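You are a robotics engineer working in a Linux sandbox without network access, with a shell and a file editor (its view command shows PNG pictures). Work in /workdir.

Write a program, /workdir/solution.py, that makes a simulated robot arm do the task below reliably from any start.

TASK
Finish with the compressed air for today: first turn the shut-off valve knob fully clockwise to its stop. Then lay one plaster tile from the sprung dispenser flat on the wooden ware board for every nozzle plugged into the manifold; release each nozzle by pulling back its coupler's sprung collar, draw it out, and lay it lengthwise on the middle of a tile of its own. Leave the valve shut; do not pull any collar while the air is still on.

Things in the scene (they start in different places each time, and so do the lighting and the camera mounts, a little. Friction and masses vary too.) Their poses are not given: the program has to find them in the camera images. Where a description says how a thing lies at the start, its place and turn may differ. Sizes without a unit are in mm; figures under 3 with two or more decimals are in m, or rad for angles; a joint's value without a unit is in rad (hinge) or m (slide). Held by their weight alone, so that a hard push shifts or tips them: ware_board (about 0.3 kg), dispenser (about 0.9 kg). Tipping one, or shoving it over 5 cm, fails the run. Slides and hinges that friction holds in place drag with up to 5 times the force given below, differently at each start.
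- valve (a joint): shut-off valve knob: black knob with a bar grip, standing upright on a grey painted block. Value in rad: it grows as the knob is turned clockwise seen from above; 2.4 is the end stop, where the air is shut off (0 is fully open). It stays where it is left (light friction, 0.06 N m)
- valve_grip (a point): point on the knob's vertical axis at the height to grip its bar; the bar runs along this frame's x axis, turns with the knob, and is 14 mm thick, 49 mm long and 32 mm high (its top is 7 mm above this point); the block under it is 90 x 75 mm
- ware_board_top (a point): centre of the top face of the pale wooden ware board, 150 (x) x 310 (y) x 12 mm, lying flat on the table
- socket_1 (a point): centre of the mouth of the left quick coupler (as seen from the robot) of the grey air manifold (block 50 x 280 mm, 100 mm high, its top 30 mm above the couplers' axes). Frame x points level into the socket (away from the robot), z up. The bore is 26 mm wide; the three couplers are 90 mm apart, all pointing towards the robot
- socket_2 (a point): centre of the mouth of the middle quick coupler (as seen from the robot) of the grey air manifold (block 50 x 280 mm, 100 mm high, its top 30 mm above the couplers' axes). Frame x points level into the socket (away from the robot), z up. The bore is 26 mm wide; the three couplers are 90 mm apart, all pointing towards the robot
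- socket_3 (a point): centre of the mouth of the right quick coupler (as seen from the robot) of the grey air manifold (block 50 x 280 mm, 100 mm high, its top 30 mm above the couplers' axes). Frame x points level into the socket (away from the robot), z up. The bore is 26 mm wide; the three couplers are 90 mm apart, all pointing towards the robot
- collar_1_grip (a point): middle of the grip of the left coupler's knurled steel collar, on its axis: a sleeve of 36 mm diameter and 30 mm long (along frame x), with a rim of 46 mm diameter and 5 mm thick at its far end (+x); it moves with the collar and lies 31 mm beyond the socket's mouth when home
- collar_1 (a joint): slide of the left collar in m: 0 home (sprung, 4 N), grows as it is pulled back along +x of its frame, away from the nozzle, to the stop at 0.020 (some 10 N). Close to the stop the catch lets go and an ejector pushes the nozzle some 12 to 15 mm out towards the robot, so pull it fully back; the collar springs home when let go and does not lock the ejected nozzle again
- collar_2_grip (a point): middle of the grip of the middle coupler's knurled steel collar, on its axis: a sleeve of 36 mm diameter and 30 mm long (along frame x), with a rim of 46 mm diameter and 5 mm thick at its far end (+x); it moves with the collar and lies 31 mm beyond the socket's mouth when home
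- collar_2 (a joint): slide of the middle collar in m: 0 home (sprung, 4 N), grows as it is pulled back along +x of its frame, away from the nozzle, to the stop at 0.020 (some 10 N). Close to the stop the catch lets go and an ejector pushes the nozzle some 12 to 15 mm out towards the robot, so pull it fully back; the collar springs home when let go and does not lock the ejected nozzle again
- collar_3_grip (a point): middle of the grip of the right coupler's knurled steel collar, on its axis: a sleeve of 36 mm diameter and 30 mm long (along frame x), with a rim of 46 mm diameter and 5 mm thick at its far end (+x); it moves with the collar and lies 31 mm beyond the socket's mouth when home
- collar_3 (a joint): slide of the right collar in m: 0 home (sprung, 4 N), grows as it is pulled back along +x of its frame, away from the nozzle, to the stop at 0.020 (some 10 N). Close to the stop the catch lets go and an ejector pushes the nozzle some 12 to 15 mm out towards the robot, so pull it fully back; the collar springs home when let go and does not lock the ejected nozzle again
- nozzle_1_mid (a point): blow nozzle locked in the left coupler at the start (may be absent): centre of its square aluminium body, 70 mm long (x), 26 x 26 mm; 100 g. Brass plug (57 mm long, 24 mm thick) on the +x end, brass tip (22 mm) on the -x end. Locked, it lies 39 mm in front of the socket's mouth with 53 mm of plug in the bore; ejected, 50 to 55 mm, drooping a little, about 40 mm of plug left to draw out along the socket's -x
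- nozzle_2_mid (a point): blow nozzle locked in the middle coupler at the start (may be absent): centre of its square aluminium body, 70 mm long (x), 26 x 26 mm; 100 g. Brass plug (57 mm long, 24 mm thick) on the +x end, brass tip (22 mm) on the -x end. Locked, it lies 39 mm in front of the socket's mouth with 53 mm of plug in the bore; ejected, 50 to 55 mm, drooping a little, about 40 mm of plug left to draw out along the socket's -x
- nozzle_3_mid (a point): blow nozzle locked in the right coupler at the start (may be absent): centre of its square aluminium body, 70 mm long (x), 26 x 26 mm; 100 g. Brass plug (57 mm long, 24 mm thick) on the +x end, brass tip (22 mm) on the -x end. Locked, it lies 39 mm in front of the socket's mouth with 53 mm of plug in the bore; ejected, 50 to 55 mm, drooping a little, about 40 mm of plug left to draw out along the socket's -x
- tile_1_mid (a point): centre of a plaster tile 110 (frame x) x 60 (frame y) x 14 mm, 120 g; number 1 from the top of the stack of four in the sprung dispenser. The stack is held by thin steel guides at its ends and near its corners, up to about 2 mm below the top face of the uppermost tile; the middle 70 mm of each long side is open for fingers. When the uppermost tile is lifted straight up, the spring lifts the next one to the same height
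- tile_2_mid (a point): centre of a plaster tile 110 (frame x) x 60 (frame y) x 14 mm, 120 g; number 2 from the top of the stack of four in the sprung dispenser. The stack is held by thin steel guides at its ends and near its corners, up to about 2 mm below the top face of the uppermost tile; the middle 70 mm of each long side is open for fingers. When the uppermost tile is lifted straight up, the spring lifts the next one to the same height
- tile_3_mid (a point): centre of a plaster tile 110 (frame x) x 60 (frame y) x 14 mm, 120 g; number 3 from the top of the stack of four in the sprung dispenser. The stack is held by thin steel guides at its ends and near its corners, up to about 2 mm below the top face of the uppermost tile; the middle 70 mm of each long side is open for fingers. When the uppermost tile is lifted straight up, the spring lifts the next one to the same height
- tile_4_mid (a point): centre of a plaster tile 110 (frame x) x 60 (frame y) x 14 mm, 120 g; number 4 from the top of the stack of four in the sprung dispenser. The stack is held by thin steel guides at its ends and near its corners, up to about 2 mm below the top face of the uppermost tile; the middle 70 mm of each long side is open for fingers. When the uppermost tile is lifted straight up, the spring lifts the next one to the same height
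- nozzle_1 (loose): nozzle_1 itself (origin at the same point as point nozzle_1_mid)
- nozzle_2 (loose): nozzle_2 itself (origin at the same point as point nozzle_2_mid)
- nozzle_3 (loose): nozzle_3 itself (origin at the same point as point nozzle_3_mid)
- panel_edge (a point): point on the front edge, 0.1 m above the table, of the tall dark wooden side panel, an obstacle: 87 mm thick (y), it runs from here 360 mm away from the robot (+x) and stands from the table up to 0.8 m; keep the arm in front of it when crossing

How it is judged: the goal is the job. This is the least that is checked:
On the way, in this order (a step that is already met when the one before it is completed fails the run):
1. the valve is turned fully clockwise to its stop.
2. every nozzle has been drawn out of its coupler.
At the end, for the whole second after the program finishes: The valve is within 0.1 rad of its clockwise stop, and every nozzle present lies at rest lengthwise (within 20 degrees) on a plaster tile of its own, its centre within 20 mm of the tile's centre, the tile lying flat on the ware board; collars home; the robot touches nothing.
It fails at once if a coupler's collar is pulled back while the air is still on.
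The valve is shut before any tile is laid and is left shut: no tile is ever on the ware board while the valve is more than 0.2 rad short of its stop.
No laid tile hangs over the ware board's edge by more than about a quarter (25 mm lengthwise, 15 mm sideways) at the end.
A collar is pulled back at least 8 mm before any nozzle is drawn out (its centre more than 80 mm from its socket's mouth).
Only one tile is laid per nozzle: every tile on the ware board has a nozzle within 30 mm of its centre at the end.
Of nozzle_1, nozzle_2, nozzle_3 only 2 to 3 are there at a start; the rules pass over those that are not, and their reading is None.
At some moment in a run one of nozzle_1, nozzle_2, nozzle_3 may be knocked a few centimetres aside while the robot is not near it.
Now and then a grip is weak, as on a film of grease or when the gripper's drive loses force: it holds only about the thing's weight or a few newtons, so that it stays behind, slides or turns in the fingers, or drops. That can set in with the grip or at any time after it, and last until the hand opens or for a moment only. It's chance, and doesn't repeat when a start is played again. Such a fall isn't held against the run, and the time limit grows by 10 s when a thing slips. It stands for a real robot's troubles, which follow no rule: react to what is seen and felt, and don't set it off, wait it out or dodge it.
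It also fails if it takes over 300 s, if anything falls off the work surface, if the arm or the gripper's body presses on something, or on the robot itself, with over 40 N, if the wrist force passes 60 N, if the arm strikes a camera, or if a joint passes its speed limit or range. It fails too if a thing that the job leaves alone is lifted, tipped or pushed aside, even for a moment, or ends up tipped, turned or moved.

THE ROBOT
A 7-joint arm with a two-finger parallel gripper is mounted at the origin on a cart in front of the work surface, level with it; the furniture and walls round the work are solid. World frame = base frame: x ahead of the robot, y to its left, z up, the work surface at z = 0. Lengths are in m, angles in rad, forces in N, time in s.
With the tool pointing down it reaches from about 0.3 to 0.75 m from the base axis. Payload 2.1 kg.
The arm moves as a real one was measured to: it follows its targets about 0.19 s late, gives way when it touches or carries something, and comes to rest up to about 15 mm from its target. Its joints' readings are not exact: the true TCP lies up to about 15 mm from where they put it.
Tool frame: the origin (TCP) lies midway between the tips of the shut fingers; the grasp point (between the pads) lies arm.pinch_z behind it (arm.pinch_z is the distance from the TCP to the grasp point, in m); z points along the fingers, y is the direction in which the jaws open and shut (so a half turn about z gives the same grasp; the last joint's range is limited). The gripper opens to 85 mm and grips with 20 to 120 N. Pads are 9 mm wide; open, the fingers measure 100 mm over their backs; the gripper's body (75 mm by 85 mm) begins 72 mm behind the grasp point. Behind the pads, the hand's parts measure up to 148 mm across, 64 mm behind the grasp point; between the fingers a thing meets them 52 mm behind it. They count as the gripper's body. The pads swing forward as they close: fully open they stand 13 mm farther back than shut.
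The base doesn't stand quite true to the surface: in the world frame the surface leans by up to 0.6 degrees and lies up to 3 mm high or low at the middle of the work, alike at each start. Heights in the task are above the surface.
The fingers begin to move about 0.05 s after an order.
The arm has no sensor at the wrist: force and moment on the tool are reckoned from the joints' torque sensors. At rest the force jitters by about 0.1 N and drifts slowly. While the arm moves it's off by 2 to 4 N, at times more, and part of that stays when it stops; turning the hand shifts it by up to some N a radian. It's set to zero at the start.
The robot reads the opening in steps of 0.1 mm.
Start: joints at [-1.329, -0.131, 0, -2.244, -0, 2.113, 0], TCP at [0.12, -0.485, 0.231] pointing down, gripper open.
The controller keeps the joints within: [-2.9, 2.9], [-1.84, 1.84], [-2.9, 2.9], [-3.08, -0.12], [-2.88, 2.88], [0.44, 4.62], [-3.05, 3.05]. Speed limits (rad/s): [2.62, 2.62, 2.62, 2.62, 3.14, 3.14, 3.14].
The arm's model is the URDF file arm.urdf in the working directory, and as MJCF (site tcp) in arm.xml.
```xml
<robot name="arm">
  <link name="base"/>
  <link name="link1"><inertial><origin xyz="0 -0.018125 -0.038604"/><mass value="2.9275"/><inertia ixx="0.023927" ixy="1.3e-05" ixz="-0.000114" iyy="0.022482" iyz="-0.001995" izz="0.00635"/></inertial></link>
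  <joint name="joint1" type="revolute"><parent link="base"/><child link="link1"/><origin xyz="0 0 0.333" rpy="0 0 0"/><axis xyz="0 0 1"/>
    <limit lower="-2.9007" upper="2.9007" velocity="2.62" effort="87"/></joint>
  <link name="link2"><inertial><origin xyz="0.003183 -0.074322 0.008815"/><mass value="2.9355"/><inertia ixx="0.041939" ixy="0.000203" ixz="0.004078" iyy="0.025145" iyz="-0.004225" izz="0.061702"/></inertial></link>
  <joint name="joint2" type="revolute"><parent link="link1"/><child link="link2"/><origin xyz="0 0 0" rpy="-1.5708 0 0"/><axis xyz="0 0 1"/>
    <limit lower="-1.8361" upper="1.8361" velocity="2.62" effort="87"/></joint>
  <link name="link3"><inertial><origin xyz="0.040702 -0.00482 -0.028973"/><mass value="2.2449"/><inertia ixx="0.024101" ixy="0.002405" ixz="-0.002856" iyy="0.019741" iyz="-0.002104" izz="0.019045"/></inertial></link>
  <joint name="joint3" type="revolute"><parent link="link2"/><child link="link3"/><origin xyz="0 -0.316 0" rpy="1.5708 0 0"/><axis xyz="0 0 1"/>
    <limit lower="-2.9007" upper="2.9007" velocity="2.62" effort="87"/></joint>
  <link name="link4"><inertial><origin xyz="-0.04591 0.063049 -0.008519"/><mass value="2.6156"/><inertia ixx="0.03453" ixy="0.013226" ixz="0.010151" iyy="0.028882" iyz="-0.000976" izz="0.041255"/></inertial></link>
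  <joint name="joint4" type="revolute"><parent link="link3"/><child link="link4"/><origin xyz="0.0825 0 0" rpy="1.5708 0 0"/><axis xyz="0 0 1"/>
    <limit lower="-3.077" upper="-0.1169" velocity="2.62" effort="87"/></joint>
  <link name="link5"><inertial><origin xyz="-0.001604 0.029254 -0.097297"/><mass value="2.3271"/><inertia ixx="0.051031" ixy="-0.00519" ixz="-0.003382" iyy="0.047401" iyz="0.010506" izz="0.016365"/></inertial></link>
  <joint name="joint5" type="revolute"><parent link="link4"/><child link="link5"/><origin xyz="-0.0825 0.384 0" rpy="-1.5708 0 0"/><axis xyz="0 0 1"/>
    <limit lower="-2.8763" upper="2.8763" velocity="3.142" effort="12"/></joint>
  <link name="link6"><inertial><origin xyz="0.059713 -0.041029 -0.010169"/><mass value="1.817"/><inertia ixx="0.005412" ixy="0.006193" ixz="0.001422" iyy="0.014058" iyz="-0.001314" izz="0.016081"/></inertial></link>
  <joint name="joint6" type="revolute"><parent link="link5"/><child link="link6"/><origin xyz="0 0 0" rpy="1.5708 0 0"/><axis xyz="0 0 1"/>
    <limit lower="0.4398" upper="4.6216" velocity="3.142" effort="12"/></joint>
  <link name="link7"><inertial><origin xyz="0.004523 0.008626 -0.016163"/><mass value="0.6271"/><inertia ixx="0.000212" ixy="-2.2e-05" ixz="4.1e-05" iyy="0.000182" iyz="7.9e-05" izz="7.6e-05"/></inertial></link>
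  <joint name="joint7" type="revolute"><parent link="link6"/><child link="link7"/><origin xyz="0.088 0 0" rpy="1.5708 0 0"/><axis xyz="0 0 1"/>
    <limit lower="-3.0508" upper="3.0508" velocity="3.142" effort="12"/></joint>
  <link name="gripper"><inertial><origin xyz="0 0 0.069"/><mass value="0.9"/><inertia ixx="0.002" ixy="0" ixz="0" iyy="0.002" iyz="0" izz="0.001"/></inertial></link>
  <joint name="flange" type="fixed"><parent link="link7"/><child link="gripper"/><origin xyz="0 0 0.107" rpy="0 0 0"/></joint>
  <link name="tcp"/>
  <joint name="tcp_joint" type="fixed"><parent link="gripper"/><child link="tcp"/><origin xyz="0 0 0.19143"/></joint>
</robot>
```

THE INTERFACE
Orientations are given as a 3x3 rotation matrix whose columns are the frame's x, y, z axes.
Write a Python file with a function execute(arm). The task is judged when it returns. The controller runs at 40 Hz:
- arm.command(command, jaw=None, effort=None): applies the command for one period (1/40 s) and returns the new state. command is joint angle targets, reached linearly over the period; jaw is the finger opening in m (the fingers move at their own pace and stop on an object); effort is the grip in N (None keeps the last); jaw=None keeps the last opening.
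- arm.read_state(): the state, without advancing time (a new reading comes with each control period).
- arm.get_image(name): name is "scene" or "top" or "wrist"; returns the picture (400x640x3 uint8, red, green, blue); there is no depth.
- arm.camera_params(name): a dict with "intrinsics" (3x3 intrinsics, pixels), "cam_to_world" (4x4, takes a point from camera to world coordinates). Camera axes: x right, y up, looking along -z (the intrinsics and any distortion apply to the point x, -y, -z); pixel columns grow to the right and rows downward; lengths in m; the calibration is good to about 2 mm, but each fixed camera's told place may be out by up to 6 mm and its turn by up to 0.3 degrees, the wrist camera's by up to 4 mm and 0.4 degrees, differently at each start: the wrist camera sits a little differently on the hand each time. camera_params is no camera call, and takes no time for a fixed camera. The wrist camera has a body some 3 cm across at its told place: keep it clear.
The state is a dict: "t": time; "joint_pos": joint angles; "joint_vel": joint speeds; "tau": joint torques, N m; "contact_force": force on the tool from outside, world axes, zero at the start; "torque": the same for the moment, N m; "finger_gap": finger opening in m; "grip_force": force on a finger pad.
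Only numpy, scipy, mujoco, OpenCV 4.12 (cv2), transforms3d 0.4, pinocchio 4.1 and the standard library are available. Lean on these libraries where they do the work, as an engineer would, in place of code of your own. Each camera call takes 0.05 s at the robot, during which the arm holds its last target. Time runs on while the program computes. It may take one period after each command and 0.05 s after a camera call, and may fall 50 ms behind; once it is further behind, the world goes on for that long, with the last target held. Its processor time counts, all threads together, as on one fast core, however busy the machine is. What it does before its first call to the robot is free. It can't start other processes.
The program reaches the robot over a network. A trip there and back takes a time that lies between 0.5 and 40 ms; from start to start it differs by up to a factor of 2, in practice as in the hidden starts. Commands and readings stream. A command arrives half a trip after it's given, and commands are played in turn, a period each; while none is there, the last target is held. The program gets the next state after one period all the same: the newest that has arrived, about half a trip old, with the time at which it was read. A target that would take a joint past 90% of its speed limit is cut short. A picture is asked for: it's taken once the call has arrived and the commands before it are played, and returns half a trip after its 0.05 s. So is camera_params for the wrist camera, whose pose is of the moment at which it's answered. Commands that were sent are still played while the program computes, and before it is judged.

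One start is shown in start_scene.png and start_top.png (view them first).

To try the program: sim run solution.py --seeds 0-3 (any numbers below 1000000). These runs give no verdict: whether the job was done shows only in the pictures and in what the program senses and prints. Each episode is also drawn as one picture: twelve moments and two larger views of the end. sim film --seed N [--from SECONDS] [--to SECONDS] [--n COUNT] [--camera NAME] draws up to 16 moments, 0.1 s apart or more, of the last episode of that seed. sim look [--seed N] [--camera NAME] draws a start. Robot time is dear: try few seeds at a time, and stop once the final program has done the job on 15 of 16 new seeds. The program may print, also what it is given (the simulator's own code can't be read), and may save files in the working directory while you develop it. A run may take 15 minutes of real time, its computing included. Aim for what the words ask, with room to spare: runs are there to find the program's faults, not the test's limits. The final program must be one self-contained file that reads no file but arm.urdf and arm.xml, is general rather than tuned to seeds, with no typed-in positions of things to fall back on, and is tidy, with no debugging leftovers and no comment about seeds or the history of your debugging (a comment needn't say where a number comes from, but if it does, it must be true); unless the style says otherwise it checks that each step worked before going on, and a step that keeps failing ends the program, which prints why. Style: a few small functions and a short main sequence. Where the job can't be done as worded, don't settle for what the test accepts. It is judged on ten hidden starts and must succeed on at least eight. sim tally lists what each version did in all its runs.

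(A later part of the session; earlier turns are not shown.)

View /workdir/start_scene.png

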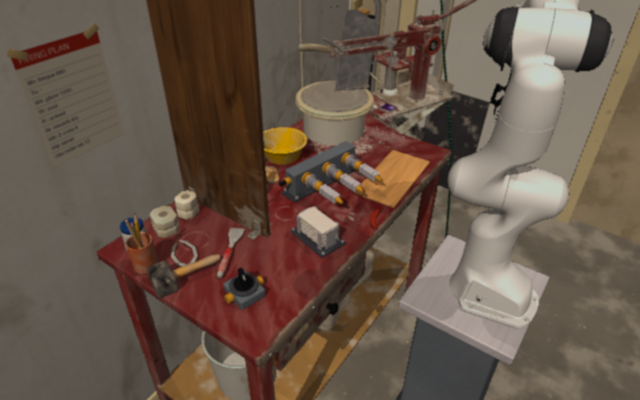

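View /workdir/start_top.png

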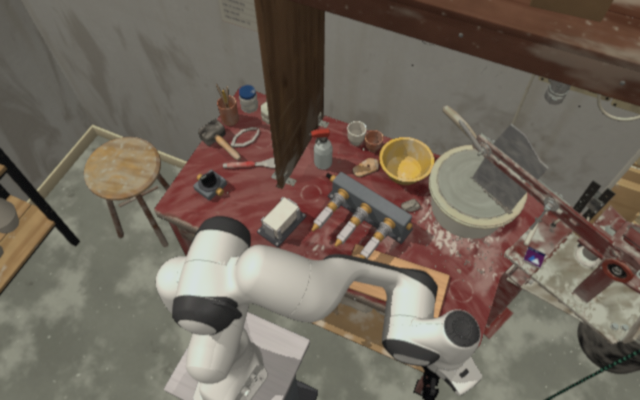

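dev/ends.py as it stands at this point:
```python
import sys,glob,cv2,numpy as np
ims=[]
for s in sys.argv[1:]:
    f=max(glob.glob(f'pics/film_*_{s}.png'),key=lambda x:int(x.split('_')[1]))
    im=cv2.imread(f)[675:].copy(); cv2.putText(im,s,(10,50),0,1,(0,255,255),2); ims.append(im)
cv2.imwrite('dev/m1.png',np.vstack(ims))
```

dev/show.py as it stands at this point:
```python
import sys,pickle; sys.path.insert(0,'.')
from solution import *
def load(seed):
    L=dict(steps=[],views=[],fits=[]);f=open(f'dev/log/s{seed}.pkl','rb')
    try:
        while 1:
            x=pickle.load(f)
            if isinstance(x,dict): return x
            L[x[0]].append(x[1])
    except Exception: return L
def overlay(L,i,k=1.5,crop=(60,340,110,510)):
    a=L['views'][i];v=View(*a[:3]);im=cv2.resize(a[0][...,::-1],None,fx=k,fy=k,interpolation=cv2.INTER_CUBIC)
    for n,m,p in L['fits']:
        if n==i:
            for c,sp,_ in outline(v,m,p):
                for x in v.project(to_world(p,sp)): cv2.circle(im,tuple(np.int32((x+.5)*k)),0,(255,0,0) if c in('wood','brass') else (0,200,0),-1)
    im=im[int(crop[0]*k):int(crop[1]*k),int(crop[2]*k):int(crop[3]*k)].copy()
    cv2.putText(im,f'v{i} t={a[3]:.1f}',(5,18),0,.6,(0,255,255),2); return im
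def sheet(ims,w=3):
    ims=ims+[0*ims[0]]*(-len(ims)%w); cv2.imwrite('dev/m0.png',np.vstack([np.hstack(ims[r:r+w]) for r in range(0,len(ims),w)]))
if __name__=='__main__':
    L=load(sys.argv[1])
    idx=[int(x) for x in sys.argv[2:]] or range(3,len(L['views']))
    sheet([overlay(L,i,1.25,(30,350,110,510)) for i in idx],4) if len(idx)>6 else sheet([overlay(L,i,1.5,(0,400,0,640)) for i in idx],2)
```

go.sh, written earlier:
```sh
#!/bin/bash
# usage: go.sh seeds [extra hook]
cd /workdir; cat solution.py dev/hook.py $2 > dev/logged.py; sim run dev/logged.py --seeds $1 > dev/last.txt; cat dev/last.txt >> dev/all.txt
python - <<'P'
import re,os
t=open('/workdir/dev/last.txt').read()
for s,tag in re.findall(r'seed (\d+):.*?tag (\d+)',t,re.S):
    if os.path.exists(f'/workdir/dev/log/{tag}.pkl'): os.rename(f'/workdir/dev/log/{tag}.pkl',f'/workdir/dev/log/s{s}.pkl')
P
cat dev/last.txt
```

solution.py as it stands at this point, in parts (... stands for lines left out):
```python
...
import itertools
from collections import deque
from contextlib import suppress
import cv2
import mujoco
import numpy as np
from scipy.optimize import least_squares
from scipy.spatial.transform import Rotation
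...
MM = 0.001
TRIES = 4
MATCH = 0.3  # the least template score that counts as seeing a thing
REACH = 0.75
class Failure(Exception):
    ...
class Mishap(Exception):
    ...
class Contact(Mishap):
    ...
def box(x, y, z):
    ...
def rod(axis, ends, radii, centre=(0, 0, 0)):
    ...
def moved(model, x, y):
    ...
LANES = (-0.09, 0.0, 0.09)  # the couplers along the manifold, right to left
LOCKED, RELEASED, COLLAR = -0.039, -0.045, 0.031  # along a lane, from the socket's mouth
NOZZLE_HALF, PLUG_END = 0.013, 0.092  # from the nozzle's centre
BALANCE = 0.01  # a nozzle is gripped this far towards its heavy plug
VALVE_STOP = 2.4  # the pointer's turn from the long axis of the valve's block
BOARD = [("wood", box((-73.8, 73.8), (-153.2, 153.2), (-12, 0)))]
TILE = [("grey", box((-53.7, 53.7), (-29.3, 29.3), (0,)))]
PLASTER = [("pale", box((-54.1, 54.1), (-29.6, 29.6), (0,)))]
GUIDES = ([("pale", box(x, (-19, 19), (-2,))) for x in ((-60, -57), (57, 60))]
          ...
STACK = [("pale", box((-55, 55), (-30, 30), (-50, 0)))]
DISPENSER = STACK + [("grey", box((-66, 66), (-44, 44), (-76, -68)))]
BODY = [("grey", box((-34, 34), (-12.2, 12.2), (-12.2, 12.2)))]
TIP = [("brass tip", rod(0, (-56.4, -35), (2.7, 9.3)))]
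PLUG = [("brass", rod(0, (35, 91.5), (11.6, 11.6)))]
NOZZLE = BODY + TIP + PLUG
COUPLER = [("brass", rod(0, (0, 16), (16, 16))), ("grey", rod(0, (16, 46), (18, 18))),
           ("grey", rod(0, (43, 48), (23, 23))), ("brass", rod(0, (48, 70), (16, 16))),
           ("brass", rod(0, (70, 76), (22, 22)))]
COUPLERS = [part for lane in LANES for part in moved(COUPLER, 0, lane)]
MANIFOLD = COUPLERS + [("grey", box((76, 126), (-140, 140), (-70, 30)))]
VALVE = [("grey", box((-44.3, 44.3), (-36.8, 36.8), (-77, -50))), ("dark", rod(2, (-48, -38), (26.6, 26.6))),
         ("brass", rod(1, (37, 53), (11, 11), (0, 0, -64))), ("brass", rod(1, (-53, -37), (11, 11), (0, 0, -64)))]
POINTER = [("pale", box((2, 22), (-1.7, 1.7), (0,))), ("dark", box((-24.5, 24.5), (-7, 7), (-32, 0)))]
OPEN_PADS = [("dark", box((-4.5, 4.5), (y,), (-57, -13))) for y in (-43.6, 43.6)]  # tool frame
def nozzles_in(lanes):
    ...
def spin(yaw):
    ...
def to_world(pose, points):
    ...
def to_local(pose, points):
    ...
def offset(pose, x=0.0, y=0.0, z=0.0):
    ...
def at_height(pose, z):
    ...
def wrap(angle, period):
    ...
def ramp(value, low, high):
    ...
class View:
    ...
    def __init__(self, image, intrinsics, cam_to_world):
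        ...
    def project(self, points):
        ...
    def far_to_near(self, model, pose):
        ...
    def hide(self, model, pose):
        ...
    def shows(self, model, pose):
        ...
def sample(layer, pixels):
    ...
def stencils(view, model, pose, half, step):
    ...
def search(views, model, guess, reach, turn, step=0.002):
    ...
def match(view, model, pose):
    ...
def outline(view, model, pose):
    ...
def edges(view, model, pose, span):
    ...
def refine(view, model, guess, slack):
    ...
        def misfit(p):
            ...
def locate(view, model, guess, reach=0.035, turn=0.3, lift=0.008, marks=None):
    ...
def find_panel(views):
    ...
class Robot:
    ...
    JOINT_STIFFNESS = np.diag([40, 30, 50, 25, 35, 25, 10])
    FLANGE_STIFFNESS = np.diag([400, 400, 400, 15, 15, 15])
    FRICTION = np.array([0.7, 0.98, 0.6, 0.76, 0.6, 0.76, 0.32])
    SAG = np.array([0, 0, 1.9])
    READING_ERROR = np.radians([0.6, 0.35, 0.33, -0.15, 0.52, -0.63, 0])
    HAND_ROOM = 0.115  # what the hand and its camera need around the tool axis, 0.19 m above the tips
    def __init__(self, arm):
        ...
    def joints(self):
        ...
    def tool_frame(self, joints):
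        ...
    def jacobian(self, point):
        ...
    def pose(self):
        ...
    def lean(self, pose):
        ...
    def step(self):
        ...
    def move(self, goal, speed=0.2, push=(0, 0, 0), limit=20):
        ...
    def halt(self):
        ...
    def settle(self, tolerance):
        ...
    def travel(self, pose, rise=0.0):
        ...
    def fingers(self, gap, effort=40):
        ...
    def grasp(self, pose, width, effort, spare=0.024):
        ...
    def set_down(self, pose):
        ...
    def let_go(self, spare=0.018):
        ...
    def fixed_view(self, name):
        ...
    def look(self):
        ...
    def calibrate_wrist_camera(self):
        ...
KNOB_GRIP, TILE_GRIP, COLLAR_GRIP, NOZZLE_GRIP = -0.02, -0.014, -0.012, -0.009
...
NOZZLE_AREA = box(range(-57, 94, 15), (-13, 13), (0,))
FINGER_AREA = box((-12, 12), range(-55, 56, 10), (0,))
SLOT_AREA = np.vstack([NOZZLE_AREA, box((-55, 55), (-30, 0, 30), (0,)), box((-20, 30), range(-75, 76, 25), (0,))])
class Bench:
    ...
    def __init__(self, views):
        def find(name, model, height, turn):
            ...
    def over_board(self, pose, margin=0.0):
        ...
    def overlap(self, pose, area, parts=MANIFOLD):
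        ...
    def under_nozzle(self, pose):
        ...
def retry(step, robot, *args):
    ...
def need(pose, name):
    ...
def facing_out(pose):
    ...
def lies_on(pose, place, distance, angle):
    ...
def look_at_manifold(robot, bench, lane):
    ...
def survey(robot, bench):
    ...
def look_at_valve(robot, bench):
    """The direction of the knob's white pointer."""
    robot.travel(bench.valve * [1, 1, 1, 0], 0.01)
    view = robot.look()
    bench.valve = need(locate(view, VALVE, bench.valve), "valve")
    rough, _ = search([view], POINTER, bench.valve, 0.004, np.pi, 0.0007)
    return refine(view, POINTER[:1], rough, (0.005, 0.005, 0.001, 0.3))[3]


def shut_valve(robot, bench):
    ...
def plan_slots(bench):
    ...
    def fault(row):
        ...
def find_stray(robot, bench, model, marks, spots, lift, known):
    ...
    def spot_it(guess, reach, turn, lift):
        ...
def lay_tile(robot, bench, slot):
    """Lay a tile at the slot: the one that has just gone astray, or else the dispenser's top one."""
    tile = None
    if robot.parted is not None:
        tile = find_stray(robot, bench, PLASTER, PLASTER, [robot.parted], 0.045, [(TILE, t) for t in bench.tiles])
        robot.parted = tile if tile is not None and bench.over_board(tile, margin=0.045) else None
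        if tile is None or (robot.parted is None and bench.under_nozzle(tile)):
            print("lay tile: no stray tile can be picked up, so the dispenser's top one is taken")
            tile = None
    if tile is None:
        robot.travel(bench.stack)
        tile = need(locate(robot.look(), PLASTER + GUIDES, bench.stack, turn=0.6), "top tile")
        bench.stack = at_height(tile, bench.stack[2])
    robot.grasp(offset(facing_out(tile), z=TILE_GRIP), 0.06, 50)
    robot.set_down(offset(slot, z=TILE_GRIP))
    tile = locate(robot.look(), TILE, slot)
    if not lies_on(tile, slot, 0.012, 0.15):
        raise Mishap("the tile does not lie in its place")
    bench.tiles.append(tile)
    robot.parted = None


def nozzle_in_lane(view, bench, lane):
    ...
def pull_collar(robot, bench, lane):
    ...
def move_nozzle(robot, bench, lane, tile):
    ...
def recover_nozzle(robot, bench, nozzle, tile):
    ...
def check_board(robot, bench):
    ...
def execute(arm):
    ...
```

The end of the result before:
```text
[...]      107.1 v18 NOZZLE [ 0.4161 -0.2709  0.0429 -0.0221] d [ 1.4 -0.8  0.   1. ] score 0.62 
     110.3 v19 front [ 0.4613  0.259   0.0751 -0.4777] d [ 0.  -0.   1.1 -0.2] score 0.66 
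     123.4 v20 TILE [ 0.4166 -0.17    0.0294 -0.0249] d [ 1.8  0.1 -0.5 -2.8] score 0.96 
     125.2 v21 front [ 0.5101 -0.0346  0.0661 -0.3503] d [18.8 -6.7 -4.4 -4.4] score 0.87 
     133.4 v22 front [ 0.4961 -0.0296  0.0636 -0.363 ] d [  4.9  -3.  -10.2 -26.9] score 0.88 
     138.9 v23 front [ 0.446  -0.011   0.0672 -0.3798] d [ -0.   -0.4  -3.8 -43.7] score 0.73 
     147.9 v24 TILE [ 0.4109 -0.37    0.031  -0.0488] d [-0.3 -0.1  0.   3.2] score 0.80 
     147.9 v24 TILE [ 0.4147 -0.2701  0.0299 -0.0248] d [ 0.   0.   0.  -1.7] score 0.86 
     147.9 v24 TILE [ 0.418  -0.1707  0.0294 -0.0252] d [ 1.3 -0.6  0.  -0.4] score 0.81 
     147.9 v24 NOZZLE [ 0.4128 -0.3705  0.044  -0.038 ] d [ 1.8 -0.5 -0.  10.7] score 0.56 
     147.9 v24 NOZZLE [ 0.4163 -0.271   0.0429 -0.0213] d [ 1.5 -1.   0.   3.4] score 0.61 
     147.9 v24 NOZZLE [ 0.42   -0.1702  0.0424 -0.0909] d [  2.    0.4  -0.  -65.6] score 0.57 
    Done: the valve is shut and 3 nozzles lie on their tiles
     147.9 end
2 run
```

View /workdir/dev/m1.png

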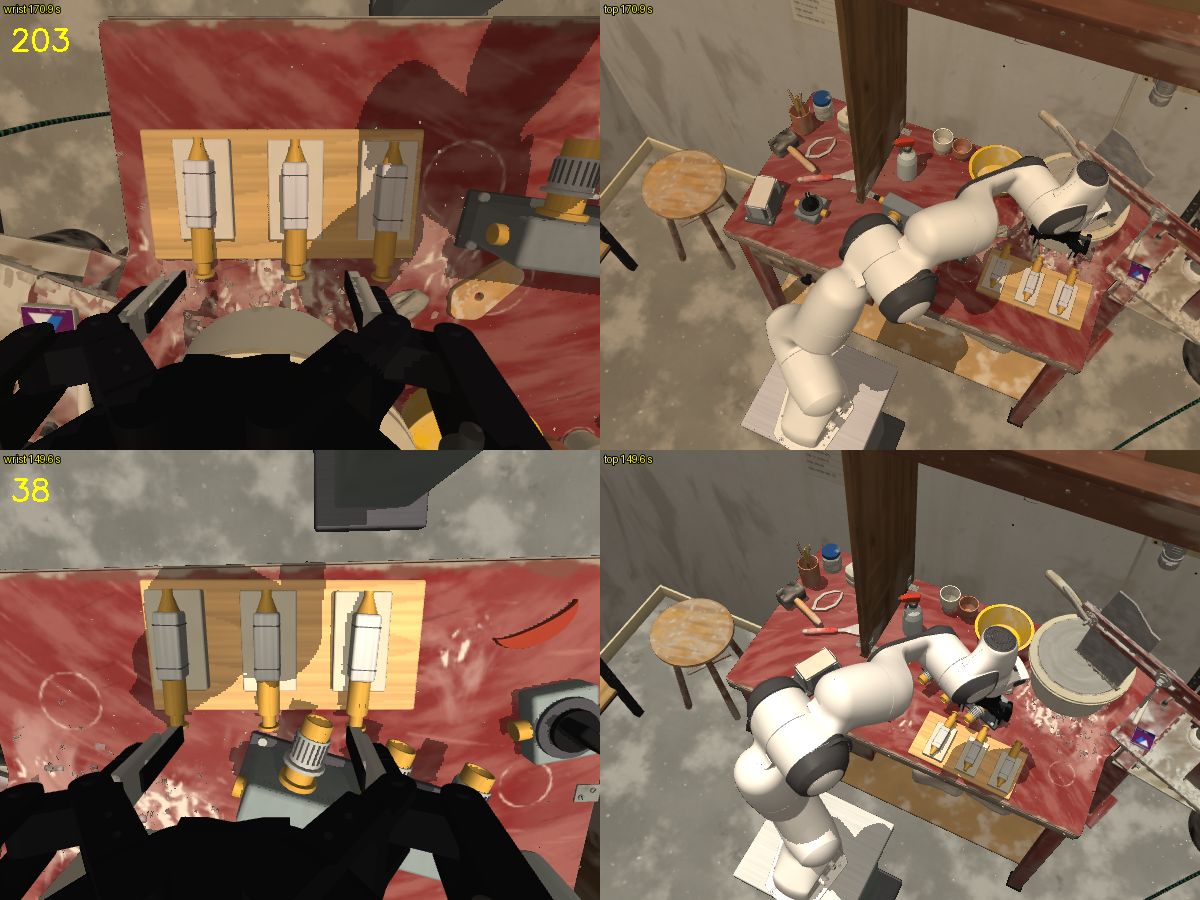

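```bash
cd /workdir && python - <<'P'
s=open('solution.py').read()
def rep(a,b):
    global s
    assert s.count(a)==1,a
    s=s.replace(a,b)
rep('locate(view, VALVE, bench.valve), "valve")','locate(view, VALVE, bench.valve, 0.06, 0.5), "valve")')
rep('PLASTER + GUIDES, bench.stack, turn=0.6)','PLASTER + GUIDES, bench.stack, 0.05, 0.6)')
open('solution.py','w').write(s)
P
awk 'length>120{print FILENAME": "FNR}' solution.py; sim run solution.py --seeds 300-303 2>&1 | tee -a dev/val.txt; rm dev/m1.png; python dev/ends.py 300 301 302 303
```

View /workdir/dev/m1.png

```text
seed 300: ran (154.45 s, 3.07 s of it while the program computed)
  peaks (forces smoothed over 0.04 s; joint_speed as a share of its limit): {'wrist_N': 21.54, 'joint_speed': 0.58}
  printed:
    Done: the valve is shut and 3 nozzles lie on their tiles
seed 301: ran (163.72 s, 16.38 s of it while the program computed)
  peaks (forces smoothed over 0.04 s; joint_speed as a share of its limit): {'wrist_N': 20.03, 'joint_speed': 0.56}
  printed:
    move nozzle: the nozzle is not where it was expected
    check board: a nozzle is off its tile
    check board: the stray nozzle is not where it was expected
    check board: a nozzle is off its tile
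    check board: the stray nozzle is not where it was expected
    check board: a nozzle is off its tile
    check board: the stray nozzle is not where it was expected
    check board: a nozzle is off its tile
    check board: the stray nozzle is not where it was expected
    Stopped: 'check board' failed 4 times
seed 302: ran (118.09 s, 2.07 s of it while the program computed)
  peaks (forces smoothed over 0.04 s; joint_speed as a share of its limit): {'wrist_N': 20.56, 'joint_speed': 0.57}
  printed:
    Done: the valve is shut and 2 nozzles lie on their tiles
seed 303: ran (152.98 s, 2.95 s of it while the program computed)
  peaks (forces smoothed over 0.04 s; joint_speed as a share of its limit): {'wrist_N': 19.91, 'joint_speed': 0.57}
  printed:
    Done: the valve is shut and 3 nozzles lie on their tiles
seed 300 drawn, picture: /workdir/pics/film_92_300.png
seed 301 drawn, picture: /workdir/pics/film_92_301.png
seed 302 drawn, picture: /workdir/pics/film_92_302.png
seed 303 drawn, picture: /workdir/pics/film_92_303.png
4 run
```

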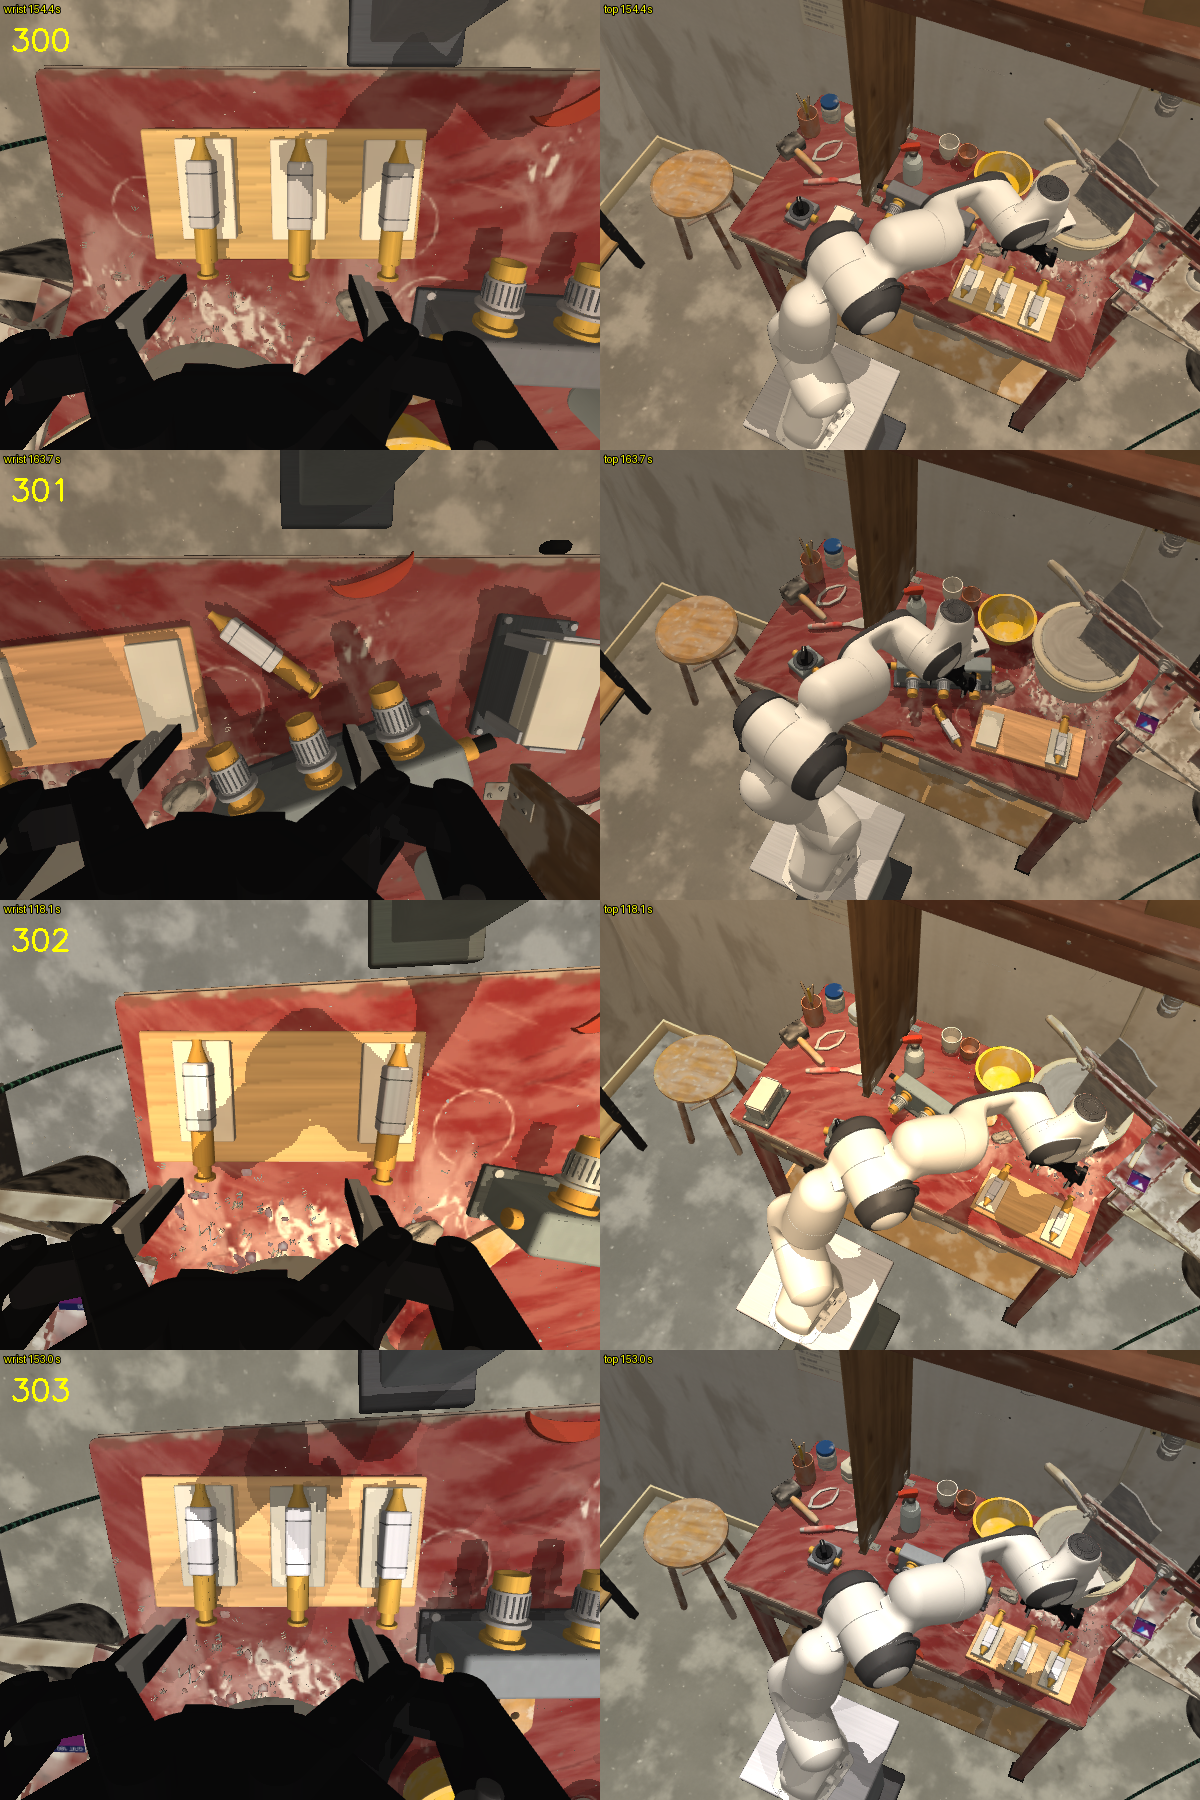

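```bash
cd /workdir && cat > dev/once.py <<'P'
TRIES=2
P
dev/go.sh 301 dev/once.py | grep -v fingers | cut -c1-150
```

```text
seed 301: ran (132.42 s, 9.27 s of it while the program computed)
  peaks (forces smoothed over 0.04 s; joint_speed as a share of its limit): {'wrist_N': 20.01, 'joint_speed': 0.56}
  printed:
    tag 04336
    mount [-3.0723 -0.2645  1.9499]
    rough [0.5949 0.1577] [ 0.46    0.296   0.074  -0.3696] [ 0.472   0.132   0.074  -0.0924] [ 0.488 -0.136  0.07   0.4  ] [ 0.496  -0.404   0.012   
       2.9 v3 BOARD [ 0.4988 -0.3933  0.0166  0.114 ] d [ 2.8 10.7  4.6 21.6] score 0.83 
       5.1 v4 COUPLERS [ 0.4962 -0.1232  0.0704  0.4078] d [ 8.2 12.8  0.4  7.8] score 0.45 
       5.1 v4 front [ 0.4895 -0.221   0.0713  0.3787] d [ 12.7   8.7   0.9 -29.1] score 0.72 
       5.1 v4 front [ 0.459  -0.1712  0.0703  0.4705] d [ 17.9 -24.2  -0.2  62.7] score 0.00 NONE
       5.1 v4 front [ 0.4235 -0.0557  0.071   0.3892] d [ 18.1   8.7   0.6 -18.7] score 0.81 
    plugged [-0.09, 0.09] slots [np.float64(-0.085), np.float64(0.115)]
       8.6 v5 VALVE [ 0.4578  0.3219  0.071  -0.3233] d [-2.2 25.9 -3.  46.3] score 0.39 
       8.6 valve reading 2.3131773088522083 short -1.2467451839724362
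      18.6   halt [0.4544 0.3215 0.051  0.3129]
      21.3 v6 VALVE [ 0.4588  0.3212  0.0707 -0.3181] d [ 1.  -0.7 -0.3  5.2] score 0.40 
      21.3 valve reading 0.4108556638519794 short -0.012659591057186503
      23.7 v7 front [ 0.4682  0.1437  0.0753 -0.1024] d [ -3.8  11.7   1.3 -10. ] score 0.64 
      36.8   halt [ 0.4996 -0.4794  0.0188  0.1149]
      38.7 v8 TILE [ 0.4999 -0.4793  0.0319  0.1134] d [ 1.4 -0.5  1.3 -0.6] score 0.77 
      40.8 v9 COUPLERS [ 0.4969 -0.1223  0.0694  0.382 ] d [  0.7   0.9  -1.1 -25.8] score 0.51 
      40.8 v9 front [ 0.4903 -0.2212  0.0717  0.3803] d [15.5  7.   2.4 -1.7] score 0.73 
      49.0 v10 COUPLERS [ 0.4971 -0.122   0.0689  0.3818] d [ 0.2  0.2 -0.5 -0.2] score 0.53 
      49.0 v10 front [ 0.477  -0.2267  0.0692  0.3771] d [ 2.   1.2  0.3 -4.7] score 0.75 
      54.4 v11 front [ 0.4299 -0.2458  0.0692  0.3717] d [ -0.3   0.4   3.7 -10. ] score 0.37 
      61.2   halt [ 0.5106 -0.4787  0.034   0.114 ]
      64.3 v12 TILE [ 0.4993 -0.4787  0.0319  0.1136] d [-0.6  0.6  0.   0.3] score 0.67 
      64.3 v12 NOZZLE [ 0.5004 -0.4795  0.0449  0.1147] d [ 1.2 -0.8  0.   1. ] score 0.46 
      68.2 v13 front [ 0.4681  0.1437  0.0753 -0.1016] d [-0.1  0.1  1.3  0.8] score 0.64 
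      79.0   halt [ 0.4765 -0.2803  0.017   0.1136]
      80.9 v14 TILE [ 0.4764 -0.2802  0.0312  0.1146] d [ 0.6 -0.   0.6  0.7] score 0.76 
      82.7 v15 COUPLERS [ 0.4935 -0.123   0.071   0.3688] d [ -3.6  -1.    2.2 -13. ] score 0.52 
      82.7 v15 front [ 0.4222 -0.0546  0.0708  0.3769] d [17.1  6.1 -0.3  8.2] score 0.76 
      90.8 v16 COUPLERS [ 0.4939 -0.1232  0.0706  0.3668] d [ 0.3 -0.2 -0.4 -1.9] score 0.52 
      90.8 v16 front [ 0.4088 -0.06    0.0681  0.3746] d [ 3.3  0.7 -2.5  7.8] score 0.77 
      96.3 v17 front [ 0.3611 -0.0777  0.0664  0.3616] d [ 0.   0.3 -1.  -5.3] score 0.29 NONE
    move nozzle: the nozzle is not where it was expected
      99.5 v18 COUPLERS [ 0.4939 -0.1232  0.0708  0.3666] d [ 0.1  0.1  0.2 -0.2] score 0.52 
      99.5 v18 front [ 0.3646 -0.0903  0.0759  0.6435] d [-41.  -29.7   5.1 276.9] score 0.30 NONE
     101.9 v19 TILE [ 0.4992 -0.4787  0.0319  0.1137] d [-0.1  0.   0.   0.1] score 0.67 
     101.9 v19 TILE [ 0.4778 -0.2817  0.0312  0.1155] d [ 1.5 -1.6  0.   0.9] score 0.84 
     101.9 v19 NOZZLE [ 0.5005 -0.4795  0.0449  0.1159] d [ 1.3 -0.8  0.   2.2] score 0.44 
     101.9 v19 NOZZLE [ 0.5041 -0.2562  0.0442  1.0359] d [ 26.3  25.6   0.  920.4] score 0.19 NONE
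    check board: a nozzle is off its tile
     101.9 STRAY SEARCH
     104.4 v20 NOZZLE [ 0.3618 -0.0997  0.0203  0.6474] d [ -8.6 -25.3 -16.3 280.6] score 0.17 NONE
     107.1 v21 NOZZLE [ 0.3623 -0.0955  0.014   0.6342] d [-115.5  186.2  -22.6  518.7] score 0.59 
     110.1 v22 NOZZLE [ 0.3626 -0.1006  0.0178  0.6616] d [ 0.2 -5.1  3.8 27.3] score 0.29 NONE
     111.7 v23 NOZZLE [ 0.3612 -0.0984  0.0209  0.6472] d [-76.8  46.3 -15.7 280.6] score 0.52 
     114.4 v24 NOZZLE [ 0.3631 -0.1008  0.016   0.6507] d [ 1.9 -2.4 -4.9  3.5] score 0.30 
     114.4 stray None
    check board: the stray nozzle is not where it was expected
     117.6 v25 TILE [ 0.4993 -0.4787  0.0319  0.1142] d [0.1 0.  0.  0.5] score 0.66 
     117.6 v25 TILE [ 0.4779 -0.2817  0.0312  0.1147] d [ 0.   0.   0.  -0.8] score 0.84 
     117.6 v25 NOZZLE [ 0.5005 -0.4796  0.0449  0.1164] d [ 1.2 -0.9  0.   2.2] score 0.44 
     117.6 v25 NOZZLE [ 0.5021 -0.2548  0.0442  1.0056] d [ 24.2  26.9   0.  891. ] score 0.18 NONE
    check board: a nozzle is off its tile
     117.6 STRAY SEARCH
     120.1 v26 NOZZLE [ 0.3687 -0.0802  0.0666 -2.4889] d [   -1.8    -5.8    30.  -2855.8] score 0.16 NONE
     123.0 v27 NOZZLE [ 0.3624 -0.0957  0.0143  0.6343] d [-115.5  186.1  -22.2  519.7] score 0.58 
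     125.9 v28 NOZZLE [ 0.3626 -0.1006  0.0176  0.6618] d [ 0.3 -5.   3.3 27.5] score 0.29 NONE
     127.5 v29 NOZZLE [ 0.3612 -0.0985  0.0208  0.6484] d [-76.7  46.2 -15.8 281.7] score 0.52 
     130.1 v30 NOZZLE [ 0.3633 -0.1009  0.0138  0.6553] d [ 2.1 -2.4 -7.   6.9] score 0.30 
     130.1 stray None
    check board: the stray nozzle is not where it was expected
    Stopped: 'check board' failed 2 times
     131.1 end
seed 301 drawn, picture: /workdir/pics/film_93_301.png
1 run
```

```bash
cd /workdir && cat > dev/masks.py <<'P'
from show import *
L=load(sys.argv[1]); ims=[]
for i in map(int,sys.argv[2:]):
    a=L['views'][i]; v=View(*a[:3])
    ims.append(np.hstack([overlay(L,i,1,(0,330,100,540)),np.dstack([np.uint8(255*v.masks[k]) for k in ('grey','dark','brass')])[0:330,100:540]]))
sheet(ims,2)
P
PYTHONPATH=$PYTHONPATH:dev python dev/masks.py 301 5 11 12 17 20 22 4 24
```

View /workdir/dev/m0.png

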